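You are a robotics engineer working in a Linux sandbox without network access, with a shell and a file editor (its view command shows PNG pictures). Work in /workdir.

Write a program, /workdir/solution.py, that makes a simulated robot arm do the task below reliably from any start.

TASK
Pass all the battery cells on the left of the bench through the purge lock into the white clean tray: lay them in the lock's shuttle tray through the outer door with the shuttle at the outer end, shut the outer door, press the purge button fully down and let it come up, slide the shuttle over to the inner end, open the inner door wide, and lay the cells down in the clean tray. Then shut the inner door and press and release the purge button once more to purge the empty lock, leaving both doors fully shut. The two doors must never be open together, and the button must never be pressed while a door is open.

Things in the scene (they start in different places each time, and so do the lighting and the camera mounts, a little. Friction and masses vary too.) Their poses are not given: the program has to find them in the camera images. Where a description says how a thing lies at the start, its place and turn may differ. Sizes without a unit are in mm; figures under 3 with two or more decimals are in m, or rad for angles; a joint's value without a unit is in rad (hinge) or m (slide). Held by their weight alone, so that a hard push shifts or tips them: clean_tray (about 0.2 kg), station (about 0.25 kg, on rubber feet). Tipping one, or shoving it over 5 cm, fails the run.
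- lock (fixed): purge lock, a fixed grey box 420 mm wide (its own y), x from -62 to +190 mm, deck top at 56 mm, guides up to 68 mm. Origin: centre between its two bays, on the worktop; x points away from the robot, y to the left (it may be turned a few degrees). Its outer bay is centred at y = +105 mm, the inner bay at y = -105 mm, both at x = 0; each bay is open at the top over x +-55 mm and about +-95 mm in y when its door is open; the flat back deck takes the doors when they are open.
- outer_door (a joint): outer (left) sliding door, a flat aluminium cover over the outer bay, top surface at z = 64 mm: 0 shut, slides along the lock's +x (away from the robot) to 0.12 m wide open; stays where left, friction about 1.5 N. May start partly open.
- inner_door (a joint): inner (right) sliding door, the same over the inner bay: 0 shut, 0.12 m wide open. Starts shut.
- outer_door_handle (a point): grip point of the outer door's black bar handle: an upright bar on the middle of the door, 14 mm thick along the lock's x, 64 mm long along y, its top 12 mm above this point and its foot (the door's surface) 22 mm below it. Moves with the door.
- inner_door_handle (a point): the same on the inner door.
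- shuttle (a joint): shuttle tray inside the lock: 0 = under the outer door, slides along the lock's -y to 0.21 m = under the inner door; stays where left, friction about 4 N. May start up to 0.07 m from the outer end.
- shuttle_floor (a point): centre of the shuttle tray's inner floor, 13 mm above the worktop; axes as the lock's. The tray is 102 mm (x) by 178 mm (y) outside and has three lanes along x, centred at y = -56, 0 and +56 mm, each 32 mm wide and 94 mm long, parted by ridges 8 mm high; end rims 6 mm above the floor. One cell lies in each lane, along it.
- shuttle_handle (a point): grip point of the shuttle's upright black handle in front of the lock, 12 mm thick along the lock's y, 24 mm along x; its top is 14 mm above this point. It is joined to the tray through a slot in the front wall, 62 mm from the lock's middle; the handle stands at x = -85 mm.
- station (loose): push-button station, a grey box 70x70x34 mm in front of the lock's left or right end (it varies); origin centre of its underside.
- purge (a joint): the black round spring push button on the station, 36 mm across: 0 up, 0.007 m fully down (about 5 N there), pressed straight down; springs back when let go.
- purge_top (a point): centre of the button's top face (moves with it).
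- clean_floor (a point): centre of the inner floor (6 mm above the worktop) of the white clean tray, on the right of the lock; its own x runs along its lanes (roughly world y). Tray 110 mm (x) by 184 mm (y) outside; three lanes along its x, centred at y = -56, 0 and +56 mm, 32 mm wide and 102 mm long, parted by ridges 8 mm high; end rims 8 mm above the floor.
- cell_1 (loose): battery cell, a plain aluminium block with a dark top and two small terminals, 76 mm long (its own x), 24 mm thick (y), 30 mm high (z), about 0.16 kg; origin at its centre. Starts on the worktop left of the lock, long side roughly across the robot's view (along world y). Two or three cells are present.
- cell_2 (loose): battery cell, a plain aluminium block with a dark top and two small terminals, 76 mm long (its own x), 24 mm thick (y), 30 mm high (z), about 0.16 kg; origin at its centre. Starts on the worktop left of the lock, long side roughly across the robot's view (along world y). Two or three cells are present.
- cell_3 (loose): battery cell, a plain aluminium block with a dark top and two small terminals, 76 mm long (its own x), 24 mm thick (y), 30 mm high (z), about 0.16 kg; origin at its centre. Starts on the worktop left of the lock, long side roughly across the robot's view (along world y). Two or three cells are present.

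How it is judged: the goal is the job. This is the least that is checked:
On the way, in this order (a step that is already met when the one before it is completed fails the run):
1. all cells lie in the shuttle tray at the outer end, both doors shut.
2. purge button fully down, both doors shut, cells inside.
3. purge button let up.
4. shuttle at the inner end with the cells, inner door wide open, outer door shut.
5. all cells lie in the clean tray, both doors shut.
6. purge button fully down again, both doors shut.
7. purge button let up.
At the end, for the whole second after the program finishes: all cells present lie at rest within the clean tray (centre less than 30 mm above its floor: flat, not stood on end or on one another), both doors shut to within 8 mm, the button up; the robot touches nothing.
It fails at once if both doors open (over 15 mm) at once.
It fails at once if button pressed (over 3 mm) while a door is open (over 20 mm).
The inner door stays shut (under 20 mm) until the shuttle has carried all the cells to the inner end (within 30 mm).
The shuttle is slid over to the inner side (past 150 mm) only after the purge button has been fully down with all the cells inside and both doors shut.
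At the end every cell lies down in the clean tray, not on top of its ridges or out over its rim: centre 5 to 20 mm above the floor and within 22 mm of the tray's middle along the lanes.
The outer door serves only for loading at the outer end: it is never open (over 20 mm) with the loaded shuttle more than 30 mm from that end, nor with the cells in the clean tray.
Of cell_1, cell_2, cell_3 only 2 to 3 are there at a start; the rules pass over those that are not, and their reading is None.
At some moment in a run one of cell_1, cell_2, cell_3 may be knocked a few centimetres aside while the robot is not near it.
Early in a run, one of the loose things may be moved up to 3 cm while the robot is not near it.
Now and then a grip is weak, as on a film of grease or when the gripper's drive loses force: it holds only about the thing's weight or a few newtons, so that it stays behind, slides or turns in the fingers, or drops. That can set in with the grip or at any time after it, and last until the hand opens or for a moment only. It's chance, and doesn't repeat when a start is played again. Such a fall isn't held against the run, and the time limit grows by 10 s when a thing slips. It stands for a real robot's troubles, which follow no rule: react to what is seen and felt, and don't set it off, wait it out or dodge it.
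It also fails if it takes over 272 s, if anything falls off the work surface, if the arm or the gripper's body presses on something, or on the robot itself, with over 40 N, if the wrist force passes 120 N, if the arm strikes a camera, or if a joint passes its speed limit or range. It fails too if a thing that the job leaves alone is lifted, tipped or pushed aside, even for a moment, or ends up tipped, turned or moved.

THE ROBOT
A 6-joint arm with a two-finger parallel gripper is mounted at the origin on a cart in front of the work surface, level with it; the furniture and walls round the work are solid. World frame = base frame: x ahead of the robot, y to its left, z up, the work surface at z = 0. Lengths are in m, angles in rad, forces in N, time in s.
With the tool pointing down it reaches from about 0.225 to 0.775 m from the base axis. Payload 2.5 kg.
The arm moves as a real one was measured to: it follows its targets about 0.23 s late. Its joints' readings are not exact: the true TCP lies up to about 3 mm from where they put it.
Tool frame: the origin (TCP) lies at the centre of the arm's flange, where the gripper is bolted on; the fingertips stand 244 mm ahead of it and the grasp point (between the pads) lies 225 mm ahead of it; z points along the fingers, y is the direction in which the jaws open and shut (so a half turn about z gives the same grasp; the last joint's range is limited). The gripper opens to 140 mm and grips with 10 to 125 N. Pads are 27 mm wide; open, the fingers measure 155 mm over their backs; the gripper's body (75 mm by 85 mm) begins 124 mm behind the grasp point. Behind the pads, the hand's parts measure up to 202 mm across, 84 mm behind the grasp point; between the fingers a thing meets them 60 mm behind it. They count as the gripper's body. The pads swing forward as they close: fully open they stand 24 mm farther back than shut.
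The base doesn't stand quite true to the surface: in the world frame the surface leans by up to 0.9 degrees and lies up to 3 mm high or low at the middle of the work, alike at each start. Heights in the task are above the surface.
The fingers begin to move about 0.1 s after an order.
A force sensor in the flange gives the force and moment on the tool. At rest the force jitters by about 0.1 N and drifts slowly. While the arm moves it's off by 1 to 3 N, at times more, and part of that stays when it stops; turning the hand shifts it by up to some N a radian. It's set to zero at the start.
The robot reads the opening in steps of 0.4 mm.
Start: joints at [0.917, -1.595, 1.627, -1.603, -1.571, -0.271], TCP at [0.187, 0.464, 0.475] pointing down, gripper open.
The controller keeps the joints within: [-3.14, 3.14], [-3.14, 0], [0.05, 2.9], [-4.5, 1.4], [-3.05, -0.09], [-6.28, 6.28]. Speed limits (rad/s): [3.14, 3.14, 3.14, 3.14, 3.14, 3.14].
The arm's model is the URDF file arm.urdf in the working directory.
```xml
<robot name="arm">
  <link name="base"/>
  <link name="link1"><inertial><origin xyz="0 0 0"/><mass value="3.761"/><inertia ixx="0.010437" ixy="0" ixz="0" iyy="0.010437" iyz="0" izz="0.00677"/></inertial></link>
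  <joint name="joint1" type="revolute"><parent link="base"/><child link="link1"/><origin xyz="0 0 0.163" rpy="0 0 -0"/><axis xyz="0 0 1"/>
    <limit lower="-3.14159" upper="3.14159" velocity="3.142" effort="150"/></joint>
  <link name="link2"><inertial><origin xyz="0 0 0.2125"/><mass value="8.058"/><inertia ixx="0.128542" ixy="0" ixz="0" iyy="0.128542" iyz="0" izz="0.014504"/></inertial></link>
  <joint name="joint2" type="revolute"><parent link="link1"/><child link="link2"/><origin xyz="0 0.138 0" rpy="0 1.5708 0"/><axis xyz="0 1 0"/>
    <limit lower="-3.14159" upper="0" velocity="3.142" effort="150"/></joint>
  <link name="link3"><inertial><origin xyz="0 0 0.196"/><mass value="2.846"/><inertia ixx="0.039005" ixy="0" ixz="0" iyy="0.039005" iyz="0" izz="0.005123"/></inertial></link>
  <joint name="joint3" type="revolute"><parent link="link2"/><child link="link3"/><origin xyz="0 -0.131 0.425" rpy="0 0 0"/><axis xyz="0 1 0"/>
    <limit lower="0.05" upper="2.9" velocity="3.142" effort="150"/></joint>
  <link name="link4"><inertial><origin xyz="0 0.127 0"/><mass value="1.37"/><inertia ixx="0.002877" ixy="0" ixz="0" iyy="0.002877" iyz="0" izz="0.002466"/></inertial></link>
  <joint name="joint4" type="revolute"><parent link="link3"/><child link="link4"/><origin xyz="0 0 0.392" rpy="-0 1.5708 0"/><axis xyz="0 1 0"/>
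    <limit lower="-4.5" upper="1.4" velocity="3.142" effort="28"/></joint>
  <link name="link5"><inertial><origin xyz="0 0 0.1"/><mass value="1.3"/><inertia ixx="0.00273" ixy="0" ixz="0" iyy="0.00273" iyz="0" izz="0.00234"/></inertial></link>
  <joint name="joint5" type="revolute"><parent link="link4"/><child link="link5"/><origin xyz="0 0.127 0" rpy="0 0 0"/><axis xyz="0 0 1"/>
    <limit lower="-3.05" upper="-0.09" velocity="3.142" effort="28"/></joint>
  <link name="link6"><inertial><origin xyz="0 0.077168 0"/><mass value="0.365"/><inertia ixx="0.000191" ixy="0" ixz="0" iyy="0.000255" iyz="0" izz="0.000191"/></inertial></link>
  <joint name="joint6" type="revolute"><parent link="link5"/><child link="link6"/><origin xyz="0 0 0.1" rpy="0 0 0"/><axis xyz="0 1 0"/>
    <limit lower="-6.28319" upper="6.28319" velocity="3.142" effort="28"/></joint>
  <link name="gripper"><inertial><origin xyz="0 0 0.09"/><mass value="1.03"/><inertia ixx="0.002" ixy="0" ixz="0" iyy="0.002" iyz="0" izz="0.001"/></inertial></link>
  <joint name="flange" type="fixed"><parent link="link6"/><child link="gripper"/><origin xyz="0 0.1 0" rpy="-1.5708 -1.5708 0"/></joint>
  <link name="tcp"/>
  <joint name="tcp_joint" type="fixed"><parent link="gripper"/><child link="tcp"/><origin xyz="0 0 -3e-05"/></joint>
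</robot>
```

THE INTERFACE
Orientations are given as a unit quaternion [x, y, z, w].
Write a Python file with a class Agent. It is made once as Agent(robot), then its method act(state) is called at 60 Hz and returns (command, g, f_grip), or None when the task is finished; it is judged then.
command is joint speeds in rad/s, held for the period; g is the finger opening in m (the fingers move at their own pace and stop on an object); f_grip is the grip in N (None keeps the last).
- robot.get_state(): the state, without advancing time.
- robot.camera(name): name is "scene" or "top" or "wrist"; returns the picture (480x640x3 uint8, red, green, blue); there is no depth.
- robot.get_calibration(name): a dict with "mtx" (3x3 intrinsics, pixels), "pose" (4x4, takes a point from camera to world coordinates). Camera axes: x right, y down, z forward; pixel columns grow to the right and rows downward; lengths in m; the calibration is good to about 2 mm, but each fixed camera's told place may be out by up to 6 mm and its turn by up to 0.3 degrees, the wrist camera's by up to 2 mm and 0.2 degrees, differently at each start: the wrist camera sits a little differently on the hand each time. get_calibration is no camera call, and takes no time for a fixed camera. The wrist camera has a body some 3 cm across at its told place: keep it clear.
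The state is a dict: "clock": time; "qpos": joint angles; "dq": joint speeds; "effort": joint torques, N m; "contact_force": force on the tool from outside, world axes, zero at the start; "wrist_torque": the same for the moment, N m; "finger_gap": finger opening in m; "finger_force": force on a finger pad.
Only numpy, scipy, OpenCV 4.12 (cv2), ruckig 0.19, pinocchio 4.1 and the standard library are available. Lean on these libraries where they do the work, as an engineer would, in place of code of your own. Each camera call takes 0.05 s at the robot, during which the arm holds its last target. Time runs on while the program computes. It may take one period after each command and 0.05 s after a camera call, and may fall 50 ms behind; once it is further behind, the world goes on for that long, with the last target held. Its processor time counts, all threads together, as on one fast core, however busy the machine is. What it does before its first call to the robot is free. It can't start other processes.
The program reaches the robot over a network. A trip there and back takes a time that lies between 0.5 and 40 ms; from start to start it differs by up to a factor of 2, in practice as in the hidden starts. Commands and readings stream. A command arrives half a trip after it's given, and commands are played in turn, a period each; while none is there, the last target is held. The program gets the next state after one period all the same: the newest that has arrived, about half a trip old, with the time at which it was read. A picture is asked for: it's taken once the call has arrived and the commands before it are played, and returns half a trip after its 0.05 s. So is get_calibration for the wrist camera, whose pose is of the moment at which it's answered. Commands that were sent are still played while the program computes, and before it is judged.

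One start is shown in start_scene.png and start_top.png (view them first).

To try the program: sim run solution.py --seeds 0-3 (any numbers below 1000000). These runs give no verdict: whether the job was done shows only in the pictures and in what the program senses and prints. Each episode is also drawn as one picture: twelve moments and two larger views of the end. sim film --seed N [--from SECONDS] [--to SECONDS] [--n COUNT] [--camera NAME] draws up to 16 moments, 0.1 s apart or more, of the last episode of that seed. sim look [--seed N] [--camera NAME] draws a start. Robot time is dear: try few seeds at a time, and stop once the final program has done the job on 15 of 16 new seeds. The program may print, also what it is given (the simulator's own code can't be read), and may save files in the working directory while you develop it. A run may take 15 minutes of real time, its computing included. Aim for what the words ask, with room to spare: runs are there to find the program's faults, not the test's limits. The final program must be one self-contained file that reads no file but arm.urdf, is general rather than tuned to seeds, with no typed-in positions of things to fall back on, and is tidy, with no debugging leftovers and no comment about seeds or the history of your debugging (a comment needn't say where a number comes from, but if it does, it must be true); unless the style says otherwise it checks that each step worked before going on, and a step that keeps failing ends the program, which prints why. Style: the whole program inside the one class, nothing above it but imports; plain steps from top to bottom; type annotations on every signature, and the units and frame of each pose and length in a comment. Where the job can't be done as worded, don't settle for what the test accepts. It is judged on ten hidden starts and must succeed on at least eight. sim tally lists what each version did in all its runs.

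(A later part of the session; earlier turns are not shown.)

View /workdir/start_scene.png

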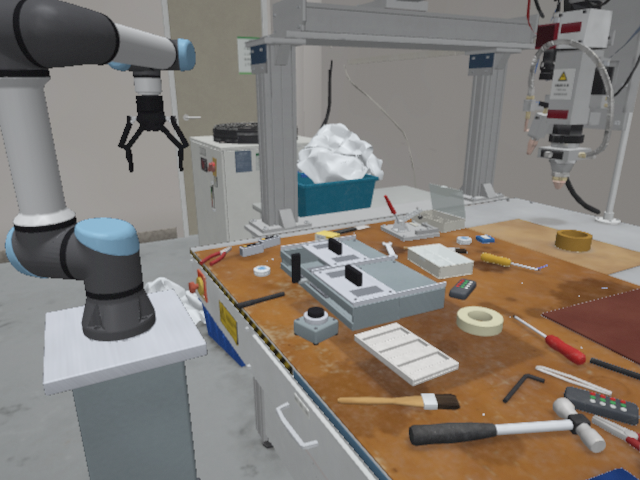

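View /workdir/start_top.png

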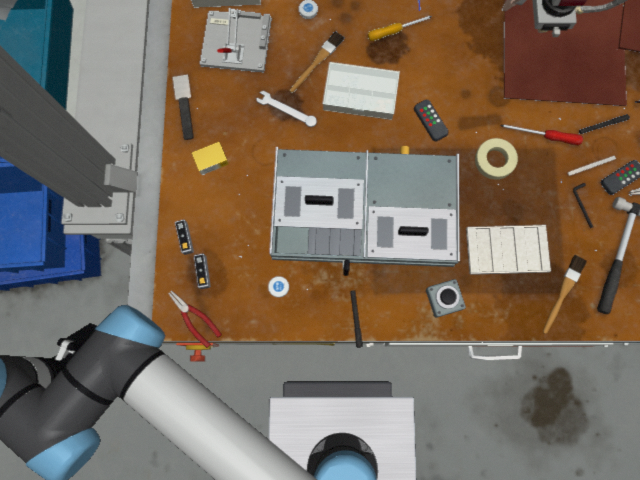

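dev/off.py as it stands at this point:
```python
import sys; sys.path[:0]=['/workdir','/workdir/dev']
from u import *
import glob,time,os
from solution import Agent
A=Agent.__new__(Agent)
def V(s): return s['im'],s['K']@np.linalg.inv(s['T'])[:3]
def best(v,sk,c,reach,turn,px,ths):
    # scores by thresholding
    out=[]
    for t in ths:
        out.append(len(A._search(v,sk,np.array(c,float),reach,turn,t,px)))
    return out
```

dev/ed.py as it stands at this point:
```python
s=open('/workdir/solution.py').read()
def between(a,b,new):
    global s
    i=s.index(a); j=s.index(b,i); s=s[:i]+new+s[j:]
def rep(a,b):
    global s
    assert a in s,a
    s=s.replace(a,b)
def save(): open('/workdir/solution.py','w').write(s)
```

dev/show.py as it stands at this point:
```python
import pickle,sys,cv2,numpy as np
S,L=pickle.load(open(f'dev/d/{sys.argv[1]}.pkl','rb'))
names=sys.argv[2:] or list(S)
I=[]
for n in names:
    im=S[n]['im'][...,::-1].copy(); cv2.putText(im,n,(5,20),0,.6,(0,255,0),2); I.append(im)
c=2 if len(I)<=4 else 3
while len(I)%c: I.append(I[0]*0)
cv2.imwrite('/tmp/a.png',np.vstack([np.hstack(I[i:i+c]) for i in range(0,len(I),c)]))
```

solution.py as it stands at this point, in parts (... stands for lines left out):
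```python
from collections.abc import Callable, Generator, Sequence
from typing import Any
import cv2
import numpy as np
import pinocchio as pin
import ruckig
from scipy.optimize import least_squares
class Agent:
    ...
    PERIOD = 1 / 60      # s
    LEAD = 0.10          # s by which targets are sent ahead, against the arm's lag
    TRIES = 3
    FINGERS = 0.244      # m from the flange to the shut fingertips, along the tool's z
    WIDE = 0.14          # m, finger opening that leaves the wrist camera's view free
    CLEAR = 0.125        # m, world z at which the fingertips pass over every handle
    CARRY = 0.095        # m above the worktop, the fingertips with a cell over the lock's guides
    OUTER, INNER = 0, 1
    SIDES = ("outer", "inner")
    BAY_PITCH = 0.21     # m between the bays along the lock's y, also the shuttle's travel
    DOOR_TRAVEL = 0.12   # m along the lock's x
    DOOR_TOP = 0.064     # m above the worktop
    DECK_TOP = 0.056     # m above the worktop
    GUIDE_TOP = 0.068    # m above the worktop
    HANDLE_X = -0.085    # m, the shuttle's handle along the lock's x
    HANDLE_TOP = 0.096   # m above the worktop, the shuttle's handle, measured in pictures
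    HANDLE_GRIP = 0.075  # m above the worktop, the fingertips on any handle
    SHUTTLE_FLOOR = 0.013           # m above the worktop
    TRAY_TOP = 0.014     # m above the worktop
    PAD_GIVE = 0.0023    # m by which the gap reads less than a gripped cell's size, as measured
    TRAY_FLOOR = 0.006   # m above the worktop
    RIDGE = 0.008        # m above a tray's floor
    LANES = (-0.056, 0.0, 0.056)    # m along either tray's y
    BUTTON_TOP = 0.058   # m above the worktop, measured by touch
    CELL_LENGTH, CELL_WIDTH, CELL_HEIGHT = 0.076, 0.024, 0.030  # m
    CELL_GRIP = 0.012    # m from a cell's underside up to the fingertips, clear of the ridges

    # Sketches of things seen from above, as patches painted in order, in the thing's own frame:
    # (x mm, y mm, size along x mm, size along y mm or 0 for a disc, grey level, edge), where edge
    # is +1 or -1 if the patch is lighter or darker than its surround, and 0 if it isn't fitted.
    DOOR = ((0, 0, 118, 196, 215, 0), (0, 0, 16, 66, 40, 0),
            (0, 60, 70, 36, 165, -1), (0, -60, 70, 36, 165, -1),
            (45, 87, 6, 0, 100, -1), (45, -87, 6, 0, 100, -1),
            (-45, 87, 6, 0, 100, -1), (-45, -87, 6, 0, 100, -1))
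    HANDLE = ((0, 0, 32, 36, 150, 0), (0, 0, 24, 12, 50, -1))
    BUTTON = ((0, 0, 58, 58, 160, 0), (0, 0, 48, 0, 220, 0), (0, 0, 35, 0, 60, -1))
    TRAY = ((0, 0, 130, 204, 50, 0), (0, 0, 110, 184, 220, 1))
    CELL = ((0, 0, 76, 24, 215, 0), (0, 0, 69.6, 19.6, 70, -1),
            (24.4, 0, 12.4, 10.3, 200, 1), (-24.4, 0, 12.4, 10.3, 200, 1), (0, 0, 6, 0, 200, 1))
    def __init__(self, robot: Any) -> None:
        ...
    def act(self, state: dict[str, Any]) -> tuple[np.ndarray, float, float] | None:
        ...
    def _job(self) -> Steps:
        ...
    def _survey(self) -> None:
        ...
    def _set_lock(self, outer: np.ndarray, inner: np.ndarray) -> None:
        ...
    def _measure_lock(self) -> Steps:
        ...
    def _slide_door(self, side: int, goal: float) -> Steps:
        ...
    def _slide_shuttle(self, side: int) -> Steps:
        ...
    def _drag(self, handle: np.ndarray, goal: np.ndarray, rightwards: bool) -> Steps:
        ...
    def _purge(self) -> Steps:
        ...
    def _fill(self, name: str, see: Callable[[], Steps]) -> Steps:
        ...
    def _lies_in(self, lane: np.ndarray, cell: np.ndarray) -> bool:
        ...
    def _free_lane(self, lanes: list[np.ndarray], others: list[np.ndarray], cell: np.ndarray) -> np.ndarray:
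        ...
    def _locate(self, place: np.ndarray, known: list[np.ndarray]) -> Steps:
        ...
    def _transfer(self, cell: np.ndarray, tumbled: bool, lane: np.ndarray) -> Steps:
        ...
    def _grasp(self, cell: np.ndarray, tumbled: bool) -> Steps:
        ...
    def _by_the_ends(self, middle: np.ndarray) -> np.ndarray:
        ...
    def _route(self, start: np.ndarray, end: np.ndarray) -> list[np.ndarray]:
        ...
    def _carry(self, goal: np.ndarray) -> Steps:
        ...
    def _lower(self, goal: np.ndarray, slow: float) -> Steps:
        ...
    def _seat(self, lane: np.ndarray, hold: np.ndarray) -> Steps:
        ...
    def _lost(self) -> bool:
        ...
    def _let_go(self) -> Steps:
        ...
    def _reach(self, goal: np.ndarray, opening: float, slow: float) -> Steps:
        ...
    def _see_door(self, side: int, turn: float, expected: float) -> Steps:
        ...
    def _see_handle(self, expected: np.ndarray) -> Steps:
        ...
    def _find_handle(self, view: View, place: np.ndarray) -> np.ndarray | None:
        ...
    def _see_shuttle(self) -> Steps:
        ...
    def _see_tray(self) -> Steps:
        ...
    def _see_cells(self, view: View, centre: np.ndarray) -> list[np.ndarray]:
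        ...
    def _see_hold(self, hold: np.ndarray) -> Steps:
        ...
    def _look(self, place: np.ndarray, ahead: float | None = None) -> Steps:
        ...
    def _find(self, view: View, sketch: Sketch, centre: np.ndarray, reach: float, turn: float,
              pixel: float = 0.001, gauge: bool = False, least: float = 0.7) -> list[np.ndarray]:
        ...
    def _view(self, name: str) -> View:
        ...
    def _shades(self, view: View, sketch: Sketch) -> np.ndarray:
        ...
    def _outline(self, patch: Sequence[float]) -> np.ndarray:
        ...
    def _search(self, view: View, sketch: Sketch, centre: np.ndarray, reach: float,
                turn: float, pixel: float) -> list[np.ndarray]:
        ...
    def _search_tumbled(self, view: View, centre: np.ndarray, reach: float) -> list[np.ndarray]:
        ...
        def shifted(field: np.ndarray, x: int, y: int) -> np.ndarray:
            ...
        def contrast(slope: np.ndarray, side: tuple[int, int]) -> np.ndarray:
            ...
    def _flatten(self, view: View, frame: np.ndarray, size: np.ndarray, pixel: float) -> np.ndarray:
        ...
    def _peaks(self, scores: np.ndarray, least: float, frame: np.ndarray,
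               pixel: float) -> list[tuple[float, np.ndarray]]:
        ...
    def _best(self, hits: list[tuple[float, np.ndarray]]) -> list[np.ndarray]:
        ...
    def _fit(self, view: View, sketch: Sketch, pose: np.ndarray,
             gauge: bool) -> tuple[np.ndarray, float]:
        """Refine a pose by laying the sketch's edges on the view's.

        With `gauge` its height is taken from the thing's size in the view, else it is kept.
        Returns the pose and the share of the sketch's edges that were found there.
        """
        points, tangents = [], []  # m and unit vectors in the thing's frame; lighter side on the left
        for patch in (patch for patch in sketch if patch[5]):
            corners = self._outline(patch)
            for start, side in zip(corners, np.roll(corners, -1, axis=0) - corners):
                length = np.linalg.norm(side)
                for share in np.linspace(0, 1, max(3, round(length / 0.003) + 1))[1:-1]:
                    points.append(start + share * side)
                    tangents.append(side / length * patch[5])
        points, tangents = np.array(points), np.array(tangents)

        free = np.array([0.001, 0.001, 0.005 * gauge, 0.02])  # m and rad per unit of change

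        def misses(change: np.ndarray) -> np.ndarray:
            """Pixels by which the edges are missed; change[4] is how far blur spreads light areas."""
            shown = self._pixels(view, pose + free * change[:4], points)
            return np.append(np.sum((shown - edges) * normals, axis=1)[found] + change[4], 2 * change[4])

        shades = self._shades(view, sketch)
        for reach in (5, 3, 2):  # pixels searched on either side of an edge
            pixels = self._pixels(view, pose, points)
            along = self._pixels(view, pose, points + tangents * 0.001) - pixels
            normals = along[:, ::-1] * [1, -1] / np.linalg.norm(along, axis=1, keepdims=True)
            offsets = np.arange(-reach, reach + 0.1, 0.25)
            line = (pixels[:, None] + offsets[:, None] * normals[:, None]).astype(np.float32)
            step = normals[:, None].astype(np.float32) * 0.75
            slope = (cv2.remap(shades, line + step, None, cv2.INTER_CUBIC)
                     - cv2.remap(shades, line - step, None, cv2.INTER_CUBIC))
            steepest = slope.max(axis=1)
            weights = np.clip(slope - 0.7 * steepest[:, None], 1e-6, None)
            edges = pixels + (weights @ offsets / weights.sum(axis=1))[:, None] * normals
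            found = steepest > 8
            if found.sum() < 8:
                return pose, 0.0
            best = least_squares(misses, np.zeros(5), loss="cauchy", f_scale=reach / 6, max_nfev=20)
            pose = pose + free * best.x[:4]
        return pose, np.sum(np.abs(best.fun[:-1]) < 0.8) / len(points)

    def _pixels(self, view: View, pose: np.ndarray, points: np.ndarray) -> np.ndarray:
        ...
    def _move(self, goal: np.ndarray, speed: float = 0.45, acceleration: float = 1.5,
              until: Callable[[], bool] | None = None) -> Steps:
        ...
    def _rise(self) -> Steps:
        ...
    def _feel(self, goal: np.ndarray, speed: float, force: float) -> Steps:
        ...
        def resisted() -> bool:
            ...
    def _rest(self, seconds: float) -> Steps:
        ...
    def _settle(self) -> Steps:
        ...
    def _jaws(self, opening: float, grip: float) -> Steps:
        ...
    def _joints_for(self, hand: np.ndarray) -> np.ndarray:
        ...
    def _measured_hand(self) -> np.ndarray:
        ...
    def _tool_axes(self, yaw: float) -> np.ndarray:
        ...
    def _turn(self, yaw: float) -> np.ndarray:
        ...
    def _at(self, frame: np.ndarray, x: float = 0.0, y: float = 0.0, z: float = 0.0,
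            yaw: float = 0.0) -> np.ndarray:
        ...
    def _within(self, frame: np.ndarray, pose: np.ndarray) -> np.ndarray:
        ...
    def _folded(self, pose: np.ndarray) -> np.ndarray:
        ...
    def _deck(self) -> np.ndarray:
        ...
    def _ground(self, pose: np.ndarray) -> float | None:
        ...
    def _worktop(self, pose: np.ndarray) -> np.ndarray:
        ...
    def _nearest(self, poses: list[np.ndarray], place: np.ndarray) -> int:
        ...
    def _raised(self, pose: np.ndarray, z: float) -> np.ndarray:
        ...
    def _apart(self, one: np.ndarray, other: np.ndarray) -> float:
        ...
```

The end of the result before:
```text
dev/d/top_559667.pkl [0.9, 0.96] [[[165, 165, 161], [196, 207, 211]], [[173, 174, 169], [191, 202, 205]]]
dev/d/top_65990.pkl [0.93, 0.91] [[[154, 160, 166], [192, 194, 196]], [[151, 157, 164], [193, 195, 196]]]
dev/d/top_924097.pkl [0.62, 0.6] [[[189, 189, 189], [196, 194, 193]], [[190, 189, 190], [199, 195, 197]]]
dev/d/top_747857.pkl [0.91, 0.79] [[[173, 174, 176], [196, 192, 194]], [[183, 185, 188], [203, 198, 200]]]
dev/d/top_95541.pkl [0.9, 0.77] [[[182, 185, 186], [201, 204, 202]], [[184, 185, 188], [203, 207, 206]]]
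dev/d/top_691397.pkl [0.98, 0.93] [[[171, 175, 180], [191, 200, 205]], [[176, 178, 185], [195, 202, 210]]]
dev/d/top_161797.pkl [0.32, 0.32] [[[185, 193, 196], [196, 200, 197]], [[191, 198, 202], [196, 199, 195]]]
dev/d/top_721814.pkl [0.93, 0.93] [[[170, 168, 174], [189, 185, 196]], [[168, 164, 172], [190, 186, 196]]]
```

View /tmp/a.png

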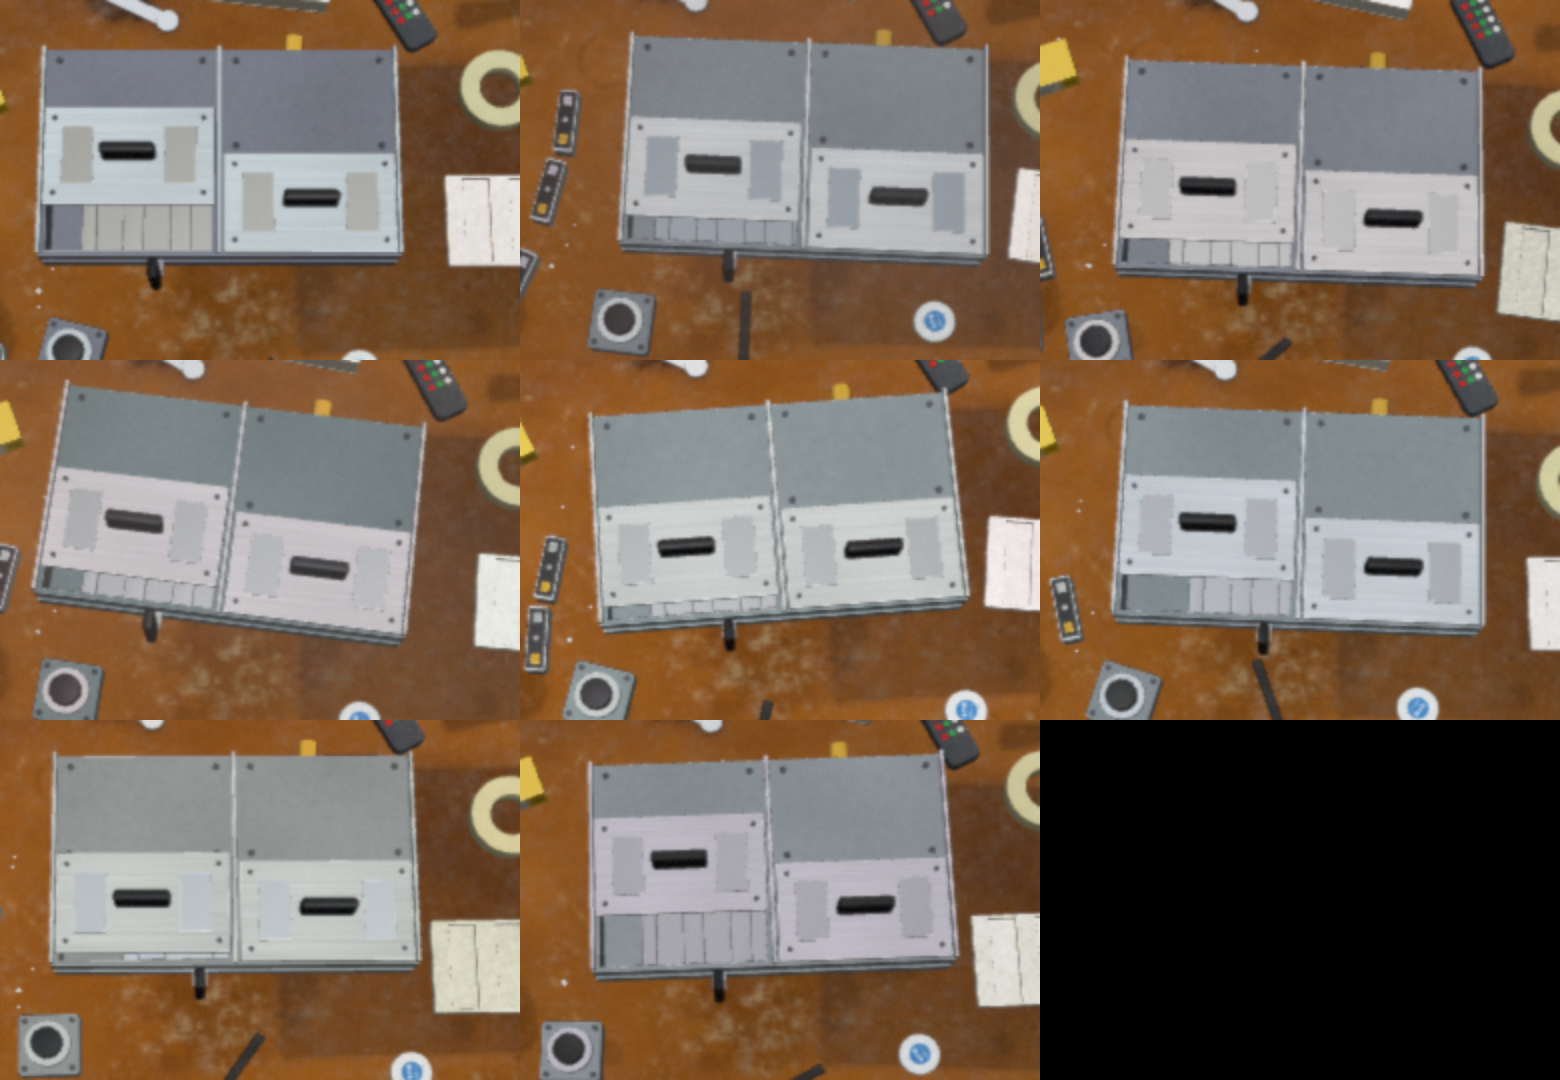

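```bash
cd /workdir; python - <<'E'
import sys; sys.path.insert(0,'dev')
from off import *
old=A.DOOR
scr=tuple((x,y,6,0,100,-1) for x in(45,-45) for y in (87,-87))
new=((0,0,118,196,215,1),(0,0,16,66,40,0),(0,60,70,36,190,0),(0,-60,70,36,190,0))+scr
for f in ['r96079','r61673','r16679','r63254']:
    S,L=load(f)
    for t in open(f'dev/d/{f}.txt').read().split('view ')[2:]:
        if 'DOOR' not in t: continue
        k=t.split()[0]; s=S[k]; v=(s['im'],s['P']); c=A._raised(s['hand'],.062); c[3]=(c[3]+.7)%(np.pi/2)-.7
        a=A._find(v,old,c,.14,0,.002,True)[0]; p=A._search(v,new,c,.14,0,.002)[0]; b,q=A._fit(v,new,p,True); d,q2=A._fit(v,scr,p,True)
        print(f,k,(A._within(a,b)*1000).round(1),round(q,2),(A._within(a,d)*1000).round(1),round(q2,2))
R=[]
for f in sorted(glob.glob('dev/d/top_*'),key=os.path.getmtime):
    v=V(load(os.path.basename(f)[:-4])[0]['top']); c=np.array([.52,0,.064,0])
    P=A._search(v,new,c,.4,.27,.002); R.append([[round(float(A._fit(v,sk,p,False)[1]),2) for p in P[:4]] for sk in (new,scr)])
for i in (0,1): print(min(min(r[i][:2]) for r in R),max(max(r[i][2:]+[0]) for r in R))
E
```

```text
r96079 1 [-0.4  1.7  9.5 -1.6] 0.77 [ 0.1 -0.2  0.3  0.4] 1.0
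r96079 2 [-0.3 -0.2  2.4  2.3] 0.69 [ 0.  -0.1  0.7  0.5] 1.0
r96079 3 [ 4.9  0.6 15.4  0.6] 0.14 [ 0.  -0.1  0.9  0.6] 1.0
r96079 6 [-0.8  5.7 15.9  0.5] 0.14 [ 0.1 -0.3  0.3 -0.1] 1.0
r96079 20 [-0.1  5.5 22.5 -1.9] 0.45 [ 0.1 -0.3  0.1 -0.4] 1.0
r96079 24 [-1.2  0.2  2.4  2.9] 0.71 [ 0.1 -0.1  0.5  1.1] 1.0
r96079 35 [-0.2  2.8  7.2 -0.8] 0.63 [ 0.1 -0.4  0.2  0.3] 1.0
r61673 1 [-0.2  1.4  9.   0.6] 0.8 [ 0.2 -0.3  0.2  1.1] 1.0
r61673 2 [ 4.6 -1.3 14.4  3. ] 0.36 [ 0.1 -0.1  0.8  1.9] 1.0
r61673 3 [ 0.5  1.   1.1 -0. ] 0.75 [ 0.3 -0.   0.8  1.1] 1.0
r61673 6 [ 0.1  1.7  1.8 -0.7] 0.75 [ 0.2 -0.1  0.6 -0.2] 1.0
r61673 29 [-0.   2.1 13.  -2.2] 0.4 [ 0.2 -0.1  1.  -0.3] 1.0
r61673 33 [-1.   2.6  9.5  0.1] 0.64 [0.2 0.1 1.5 1. ] 1.0
r61673 53 [-0.1  1.6  9.5  0.1] 0.77 [ 0.2 -0.   1.  -0. ] 1.0
r16679 1 [-0.8  1.5  7.8  0. ] 0.81 [ 0.1 -0.2  0.2 -0.3] 1.0
r16679 2 [ 5.4  0.8 24.4 -1.5] 0.31 [ 0.  -0.1  0.9  0.1] 1.0
r16679 3 [ 5.7 -0.2 18.  -6.7] 0.11 [ 0.  -0.1  0.7 -0.4] 1.0
r16679 6 [ 0.   1.6  1.2 -0.4] 0.75 [ 0.1 -0.2  0.2 -0.4] 1.0
r16679 30 [-0.3  1.7 10.8 -1. ] 0.68 [ 0.  -0.1  0.5  0.2] 1.0
r16679 34 [-1.8  0.3  0.8 -0.8] 0.85 [-0.  -0.1  0.5  0.6] 1.0
r16679 57 [-0.4  4.4  5.4 -0.3] 0.73 [ 0.  -0.2  0.3  0.2] 1.0
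r63254 1 [-0.4  4.2 16.8 -1.4] 0.81 [ 0.  -0.1  0.5 -1. ] 1.0
r63254 2 [ 4.  -1.2 15.   0.6] 0.2 [ 0.2 -0.1  0.9 -0.5] 1.0
r63254 3 [-0.2 -0.8  4.1 -1.6] 0.83 [ 0.2 -0.1  0.8  0.1] 1.0
r63254 6 [ 0.1  0.9  0.5 -0.2] 0.74 [ 0.1 -0.1  0.4 -0.5] 1.0
0.78 0.31
1.0 0
```

```bash
cd /workdir; python - <<'E'
import sys; sys.path.insert(0,'dev')
from off import *
scr=tuple((x,y,6,0,100,-1) for x in(45,-45) for y in (87,-87))
new=((0,0,118,196,215,0),(0,0,16,66,40,0))+scr
for f in ['r96079','r16679']:
    S,L=load(f)
    for t in open(f'dev/d/{f}.txt').read().split('view ')[2:]:
        if 'DOOR' not in t: continue
        k=t.split()[0]; s=S[k]; v=(s['im'],s['P']); c=A._raised(s['hand'],.062); c[3]=(c[3]+.7)%(np.pi/2)-.7
        a=A._find(v,A.DOOR,c,.14,0,.002,True)[0]; p=A._search(v,new,c,.14,0,.002)[0]
        print(f,k,(A._within(a,p)*1000).round(1),[round(float(A._fit(v,scr,A._at(a,y=d/1000),True)[1]),1) for d in (3,4,5,6,7,8,9)],[round(float(A._fit(v,scr,A._at(a,x=d/1000),True)[1]),1) for d in (3,4,5,6,7,8,9)])
F=sorted(glob.glob('dev/d/top_*'),key=os.path.getmtime); print([(i,f) for i,f in enumerate(F) if '161797' in f or '924097' in f])
E
```

```text
r96079 1 [-0.1 -4.  -1.1 -5.9] [1.0, 1.0, 1.0, 1.0, 0.0, 0.0, 0.0] [1.0, 1.0, 1.0, 1.0, 0.0, 0.0, 0.0]
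r96079 2 [-3.4 -0.3 -0.2 -2.9] [1.0, 1.0, 1.0, 1.0, 0.0, 0.0, 0.0] [1.0, 1.0, 1.0, 1.0, 0.0, 0.0, 0.0]
r96079 3 [-2.3 -0.3  1.8 -3.2] [1.0, 1.0, 1.0, 1.0, 0.0, 0.0, 0.3] [1.0, 1.0, 1.0, 1.0, 0.0, 0.0, 0.0]
r96079 6 [ 0.6 -2.4  1.2 -2.6] [1.0, 1.0, 1.0, 1.0, 0.4, 0.0, 0.0] [1.0, 1.0, 1.0, 1.0, 0.0, 0.0, 0.0]
r96079 20 [ 0.5 -2.8  0.2 -3.2] [1.0, 1.0, 1.0, 1.0, 0.4, 0.0, 0.0] [1.0, 1.0, 1.0, 1.0, 0.0, 0.0, 0.0]
r96079 24 [-0.  -3.6 -0.  -1.6] [1.0, 1.0, 1.0, 1.0, 0.0, 0.0, 0.0] [1.0, 1.0, 1.0, 1.0, 0.0, 0.0, 0.0]
r96079 35 [ 0.1 -4.2 -1.3 -2.3] [1.0, 1.0, 1.0, 1.0, 0.0, 0.0, 0.0] [1.0, 1.0, 1.0, 1.0, 0.0, 0.0, 0.0]
r16679 1 [  2.   -3.8   0.8 -12.8] [1.0, 1.0, 1.0, 1.0, 0.0, 0.0, 0.0] [1.0, 1.0, 1.0, 1.0, 0.0, 0.0, 0.0]
r16679 2 [ -1.7   1.    1.7 -10.2] [1.0, 1.0, 1.0, 1.0, 0.0, 0.0, 0.0] [1.0, 1.0, 1.0, 1.0, 0.0, 0.0, 0.0]
r16679 3 [ -2.1   0.2   3.8 -11.2] [1.0, 1.0, 1.0, 1.0, 0.0, 0.0, 0.4] [1.0, 1.0, 1.0, 1.0, 0.0, 0.0, 0.0]
r16679 6 [ 0.5 -0.2  3.1 -1.9] [1.0, 1.0, 1.0, 1.0, 0.4, 0.0, 0.0] [1.0, 1.0, 1.0, 1.0, 0.0, 0.0, 0.0]
r16679 30 [ 0.4 -0.6  2.7 -1.2] [1.0, 1.0, 1.0, 1.0, 0.5, 0.0, 0.0] [1.0, 1.0, 1.0, 1.0, 0.0, 0.0, 0.0]
r16679 34 [ 0.  -3.6  1.6 -1.4] [1.0, 1.0, 1.0, 1.0, 0.0, 0.0, 0.0] [1.0, 1.0, 1.0, 1.0, 0.0, 0.0, 0.0]
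r16679 57 [ 0.  -4.   0.6 -1. ] [1.0, 1.0, 1.0, 1.0, 0.0, 0.0, 0.0] [1.0, 1.0, 1.0, 1.0, 0.0, 0.0, 0.0]
[(8, 'dev/d/top_924097.pkl'), (46, 'dev/d/top_161797.pkl')]
```

```bash
cd /workdir; python - <<'E'
import sys; sys.path.insert(0,'dev')
from ed import *
rep('''            (0, 60, 70, 36, 165, -1), (0, -60, 70, 36, 165, -1),
''','')
rep('''        for reach in (5, 3, 2):  # pixels searched on either side of an edge
''','''        wide = (9,) if sketch is self.DOOR and gauge else ()  # its tall handle misleads the search
        for reach in (*wide, 5, 3, 2):  # pixels searched on either side of an edge
''')
save()
E
python - <<'E'
import sys; sys.path.insert(0,'dev')
from off import *
for f in ['r96079','r16679']:
    S,L=load(f)
    for t in open(f'dev/d/{f}.txt').read().split('view ')[2:6]:
        if 'DOOR' not in t: continue
        k=t.split()[0]; s=S[k]; v=(s['im'],s['P']); c=A._raised(s['hand'],.062); c[3]=(c[3]+.7)%(np.pi/2)-.7
        a=A._find(v,A.DOOR,c,.14,0,.002,True)[0]
        print(f,k,[round(float(A._fit(v,A.DOOR,A._at(a,y=d/1000),True)[1]),1) for d in (0,3,4,5,6,7,8,9,10)],[round(float(A._fit(v,A.DOOR,A._at(a,x=d/1000),True)[1]),1) for d in (3,4,5,6,7,8,9,10)])
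I=[]
for f in sorted(glob.glob('dev/d/top_*'),key=os.path.getmtime):
    v=V(load(os.path.basename(f)[:-4])[0]['top']); B=Agent.__new__(Agent); B._view=lambda n:v
    sh={}; of=B._fit
    def ft(v_,sk,p,g):
        r=of(v_,sk,p,g); sh.setdefault(id(sk),[]).append(round(float(r[1]),2)); return r
    B._fit=ft
    try: B._survey()
    except RuntimeError as e: print(f,e,sh); I.append(np.zeros((150,330,3),np.uint8)); continue
    lock=B._at(B.bays[1],y=.105); n=len(B.cells); c=sh[id(B.CELL)]
    print(n,min(c[:n]),max(c[n:]),sh[id(B.DOOR)][:3],sh[id(B.TRAY)][:2],sh[id(B.BUTTON)][:3],'lock',lock[[0,1,3]].round(2),'door',round(B.doors[0],3),'tray',B._within(lock,B.tray)[[0,1,3]].round(2),'btn',B._within(lock,B.button)[:2].round(2))
    im=v[0][...,::-1].copy()
    for p in B.cells+[B.tray,B.button]: cv2.circle(im,tuple(B._pixels(v,p,np.zeros((1,2)))[0].astype(int).tolist()),4,(0,255,0),-1)
    I.append(cv2.resize(im[150:350,140:580],(330,150),interpolation=cv2.INTER_AREA))
cv2.imwrite('/tmp/a.png',np.vstack([np.hstack(I[i:i+6]) for i in range(0,48,6)]))
E
```

View /tmp/a.png

```text
r96079 1 [1.0, 1.0, 1.0, 1.0, 1.0, 1.0, 0.5, 0.5, 0.4] [1.0, 1.0, 1.0, 1.0, 1.0, 1.0, 0.3, 0.0]
r96079 2 [1.0, 1.0, 1.0, 1.0, 1.0, 0.5, 0.6, 0.5, 0.6] [1.0, 1.0, 1.0, 1.0, 1.0, 1.0, 0.4, 0.0]
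r96079 3 [1.0, 1.0, 1.0, 0.5, 1.0, 0.5, 0.5, 0.5, 0.5] [1.0, 1.0, 1.0, 1.0, 1.0, 1.0, 1.0, 0.0]
r16679 1 [1.0, 1.0, 1.0, 1.0, 1.0, 1.0, 0.4, 0.4, 0.4] [1.0, 1.0, 1.0, 1.0, 1.0, 1.0, 0.3, 0.0]
r16679 2 [1.0, 1.0, 1.0, 1.0, 1.0, 0.5, 0.4, 0.4, 0.3] [1.0, 1.0, 1.0, 1.0, 1.0, 1.0, 0.4, 0.0]
r16679 3 [1.0, 1.0, 1.0, 1.0, 0.4, 0.4, 0.4, 0.5, 0.4] [1.0, 1.0, 1.0, 1.0, 1.0, 1.0, 0.3, 0.0]
3 1.0 0.42 [1.0, 1.0] [1.0, 0.51] [1.0, 0.0, 0.46] lock [0.54 0.03 0.07] door 0.005 tray [-0.05 -0.38 -0.18] btn [-0.17 -0.22]
2 0.98 0.32 [1.0, 1.0] [1.0] [1.0, 0.46, 0.0] lock [ 0.54  0.01 -0.06] door 0.01 tray [-0.01 -0.38  0.2 ] btn [-0.15  0.19]
2 1.0 0.32 [1.0, 1.0] [1.0] [1.0, 0.75, 0.42] lock [ 0.53 -0.01 -0.06] door 0.035 tray [-0.   -0.35  0.2 ] btn [-0.14 -0.19]
2 0.99 0.29 [1.0, 1.0] [1.0, 0.51] [1.0, 0.0, 0.75] lock [0.56 0.01 0.02] door 0.017 tray [-0.03 -0.34 -0.08] btn [-0.14 -0.19]
2 0.99 0.45 [1.0, 1.0] [1.0, 0.48] [1.0, 0.0, 0.38] lock [ 0.55  0.02 -0.06] door 0.071 tray [-0.02 -0.35  0.03] btn [-0.12 -0.19]
3 0.99 0.39 [1.0, 1.0] [1.0, 0.49] [1.0, 0.0, 0.71] lock [ 0.55  0.02 -0.04] door 0.056 tray [-0.01 -0.36  0.  ] btn [-0.17  0.17]
3 0.99 0.37 [1.0, 1.0] [1.0, 0.49] [1.0, 0.0, 0.58] lock [ 0.54 -0.06 -0.01] door 0.029 tray [-0.01 -0.34 -0.11] btn [-0.15  0.2 ]
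2 1.0 0.42 [1.0, 1.0] [1.0, 0.48] [1.0, 0.0, 0.75] lock [0.55 0.02 0.06] door 0.051 tray [-0.03 -0.36 -0.02] btn [-0.13  0.2 ]
3 0.99 0.37 [1.0, 1.0] [1.0, 0.48] [1.0, 0.0, 0.54] lock [ 0.53 -0.01  0.04] door 0.03 tray [-0.05 -0.33 -0.1 ] btn [-0.15  0.22]
2 0.99 0.37 [1.0, 1.0] [1.0] [1.0, 0.71, 0.75] lock [ 0.53 -0.07 -0.06] door 0.067 tray [-0.02 -0.34 -0.05] btn [-0.15 -0.17]
2 0.99 0.39 [1.0, 1.0] [1.0] [1.0, 0.0, 0.71] lock [0.52 0.01 0.03] door 0.073 tray [-0.04 -0.36 -0.07] btn [-0.15  0.19]
2 0.99 0.44 [1.0, 1.0] [1.0] [1.0, 0.0, 0.75] lock [ 0.54 -0.   -0.03] door 0.053 tray [-0.01 -0.37 -0.09] btn [-0.14 -0.2 ]
3 0.96 0.5 [1.0, 1.0] [1.0, 0.49] [1.0, 0.58, 0.0] lock [ 0.56  0.02 -0.04] door 0.036 tray [-0.04 -0.37  0.04] btn [-0.15 -0.2 ]
3 1.0 0.31 [1.0, 1.0] [1.0] [1.0, 0.0, 0.0] lock [ 0.51 -0.04  0.01] door 0.055 tray [-0.02 -0.38 -0.01] btn [-0.15 -0.2 ]
2 1.0 0.29 [1.0, 1.0, 0.0] [1.0, 0.47] [1.0, 0.0, 0.62] lock [ 0.55  0.02 -0.07] door 0.027 tray [ 0.01 -0.39  0.04] btn [-0.17  0.16]
3 0.99 0.31 [1.0, 1.0] [1.0] [1.0, 0.71, 0.5] lock [0.55 0.   0.06] door 0.058 tray [-0.06 -0.35 -0.14] btn [-0.15  0.21]
3 0.99 0.26 [1.0, 1.0] [1.0, 0.45] [1.0, 0.5, 0.75] lock [ 0.55 -0.   -0.07] door 0.018 tray [-0.02 -0.36  0.22] btn [-0.17  0.18]
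3 0.96 0.38 [1.0, 1.0] [1.0] [1.0, 0.0, 0.42] lock [ 0.54  0.01 -0.03] door 0.048 tray [-0.02 -0.35  0.16] btn [-0.13 -0.21]
3 1.0 0.33 [1.0, 1.0, 0.0] [1.0, 0.47] [1.0, 0.0, 0.0] lock [ 0.56  0.03 -0.05] door 0.07 tray [ 0.01 -0.35 -0.09] btn [-0.13 -0.2 ]
3 0.98 0.37 [1.0, 1.0] [1.0, 0.49] [1.0, 0.0, 0.54] lock [0.56 0.03 0.06] door 0.068 tray [-0.03 -0.35 -0.13] btn [-0.13  0.2 ]
3 1.0 0.42 [1.0, 1.0, 0.0] [1.0, 0.51] [1.0, 0.0, 0.5] lock [ 0.54  0.01 -0.06] door 0.004 tray [-0.01 -0.37  0.02] btn [-0.17  0.18]
3 0.95 0.32 [1.0, 1.0] [1.0, 0.43] [1.0, 0.0, 0.58] lock [ 0.54 -0.01  0.03] door 0.017 tray [-0.02 -0.34 -0.15] btn [-0.14  0.22]
2 1.0 0.42 [1.0, 1.0] [1.0, 0.49] [1.0, 0.0, 0.46] lock [ 0.55  0.04 -0.08] door 0.019 tray [-0.   -0.37 -0.01] btn [-0.12 -0.2 ]
3 0.98 0.33 [1.0, 1.0, 0.0] [1.0, 0.49] [1.0, 0.42, 0.0] lock [ 0.5  -0.07 -0.04] door 0.018 tray [ 0.01 -0.36 -0.05] btn [-0.14 -0.2 ]
2 1.0 0.3 [1.0, 1.0] [1.0, 0.49] [1.0, 0.58, 0.0] lock [0.51 0.   0.07] door 0.008 tray [-0.05 -0.36  0.01] btn [-0.16 -0.22]
3 1.0 0.32 [1.0, 1.0] [1.0] [1.0, 0.71, 0.75] lock [ 0.55  0.   -0.02] door 0.009 tray [-0.07 -0.35 -0.02] btn [-0.16 -0.2 ]
3 0.99 0.42 [1.0, 1.0] [1.0] [1.0, 0.0, 0.71] lock [ 0.54 -0.    0.  ] door 0.057 tray [-0.05 -0.36 -0.02] btn [-0.16  0.2 ]
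2 1.0 0.37 [1.0, 1.0] [1.0] [1.0, 0.0, 0.0] lock [ 0.54 -0.   -0.05] door 0.018 tray [-0.01 -0.37 -0.07] btn [-0.14 -0.22]
3 1.0 0.31 [1.0, 1.0] [1.0, 0.49] [1.0, 0.0, 0.29] lock [ 0.55  0.04 -0.07] door 0.029 tray [ 0.01 -0.36 -0.02] btn [-0.16  0.17]
2 0.98 0.42 [1.0, 1.0] [1.0, 0.51] [1.0, 0.0, 0.38] lock [ 0.55  0.01 -0.04] door 0.034 tray [-0.02 -0.37 -0.05] btn [-0.17  0.19]
2 0.95 0.33 [1.0, 1.0] [1.0, 0.52] [1.0, 0.0, 0.5] lock [ 0.53 -0.03 -0.  ] door 0.043 tray [-0.02 -0.36  0.03] btn [-0.15  0.19]
3 1.0 0.42 [1.0, 1.0] [1.0] [1.0, 0.0, 0.75] lock [ 0.51 -0.03  0.05] door 0.004 tray [-0.03 -0.34  0.03] btn [-0.15 -0.19]
2 0.99 0.38 [1.0, 1.0] [1.0, 0.5] [1.0, 0.0, 0.5] lock [0.52 0.02 0.07] door 0.052 tray [-0.04 -0.39  0.06] btn [-0.16 -0.2 ]
2 1.0 0.27 [1.0, 1.0] [1.0] [1.0, 0.42, 0.58] lock [ 0.51 -0.06 -0.02] door 0.006 tray [-0.02 -0.33  0.07] btn [-0.16 -0.18]
3 0.99 0.3 [1.0, 1.0] [1.0, 0.47] [1.0, 0.0, 0.38] lock [ 0.54 -0.01 -0.04] door 0.042 tray [-0.02 -0.35 -0.03] btn [-0.14 -0.18]
2 0.99 0.29 [1.0, 1.0] [1.0, 0.5] [1.0, 0.0, 0.54] lock [ 0.55  0.02 -0.06] door 0.047 tray [-0.02 -0.37 -0.05] btn [-0.17  0.16]
3 0.99 0.43 [1.0, 1.0] [1.0, 0.47] [1.0, 0.46, 0.75] lock [0.53 0.02 0.01] door 0.001 tray [-0.05 -0.37 -0.09] btn [-0.15 -0.2 ]
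3 1.0 0.3 [1.0, 1.0] [1.0] [1.0, 0.54, 0.25] lock [ 0.54 -0.02  0.01] door 0.042 tray [-0.06 -0.34  0.05] btn [-0.16 -0.2 ]
3 1.0 0.31 [1.0, 1.0] [1.0, 0.47] [1.0, 0.0, 0.5] lock [0.54 0.02 0.06] door 0.015 tray [-0.05 -0.37 -0.06] btn [-0.15  0.18]
2 1.0 0.43 [1.0, 1.0] [1.0] [1.0, 0.42, 0.71] lock [ 0.53 -0.02 -0.  ] door 0.067 tray [-0.04 -0.33  0.08] btn [-0.15  0.21]
2 1.0 0.43 [1.0, 1.0] [1.0, 0.48] [1.0, 0.0, 0.58] lock [ 0.56  0.02 -0.02] door 0.028 tray [-0.02 -0.33 -0.01] btn [-0.14  0.19]
2 0.94 0.46 [1.0, 1.0] [1.0, 0.48] [1.0, 0.0, 0.46] lock [ 0.55 -0.   -0.05] door 0.025 tray [-0.02 -0.36 -0.02] btn [-0.15 -0.21]
3 1.0 0.31 [1.0, 1.0] [1.0, 0.44] [1.0, 0.0, 0.58] lock [0.55 0.01 0.02] door 0.029 tray [-0.05 -0.35 -0.11] btn [-0.16  0.2 ]
2 1.0 0.43 [1.0, 1.0] [1.0, 0.52] [1.0, 0.54, 0.0] lock [ 0.53 -0.01  0.07] door 0.036 tray [-0.06 -0.33 -0.04] btn [-0.13  0.22]
2 1.0 0.33 [1.0, 1.0] [1.0, 0.47] [1.0, 0.58, 0.75] lock [ 0.53 -0.01  0.07] door 0.007 tray [-0.05 -0.33  0.02] btn [-0.15 -0.18]
2 1.0 0.29 [1.0, 1.0] [1.0] [1.0, 0.0, 0.33] lock [ 0.55  0.01 -0.06] door 0.055 tray [-0.01 -0.36  0.08] btn [-0.14 -0.21]
2 0.99 0.44 [1.0, 1.0] [1.0, 0.52] [1.0, 0.33, 0.75] lock [ 0.54 -0.02 -0.01] door 0.01 tray [-0.06 -0.33  0.01] btn [-0.15  0.21]
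2 0.99 0.35 [1.0, 1.0] [1.0, 0.5] [1.0, 0.0, 0.75] lock [ 0.54 -0.01  0.07] door 0.061 tray [-0.06 -0.33 -0.  ] btn [-0.15  0.24]
```

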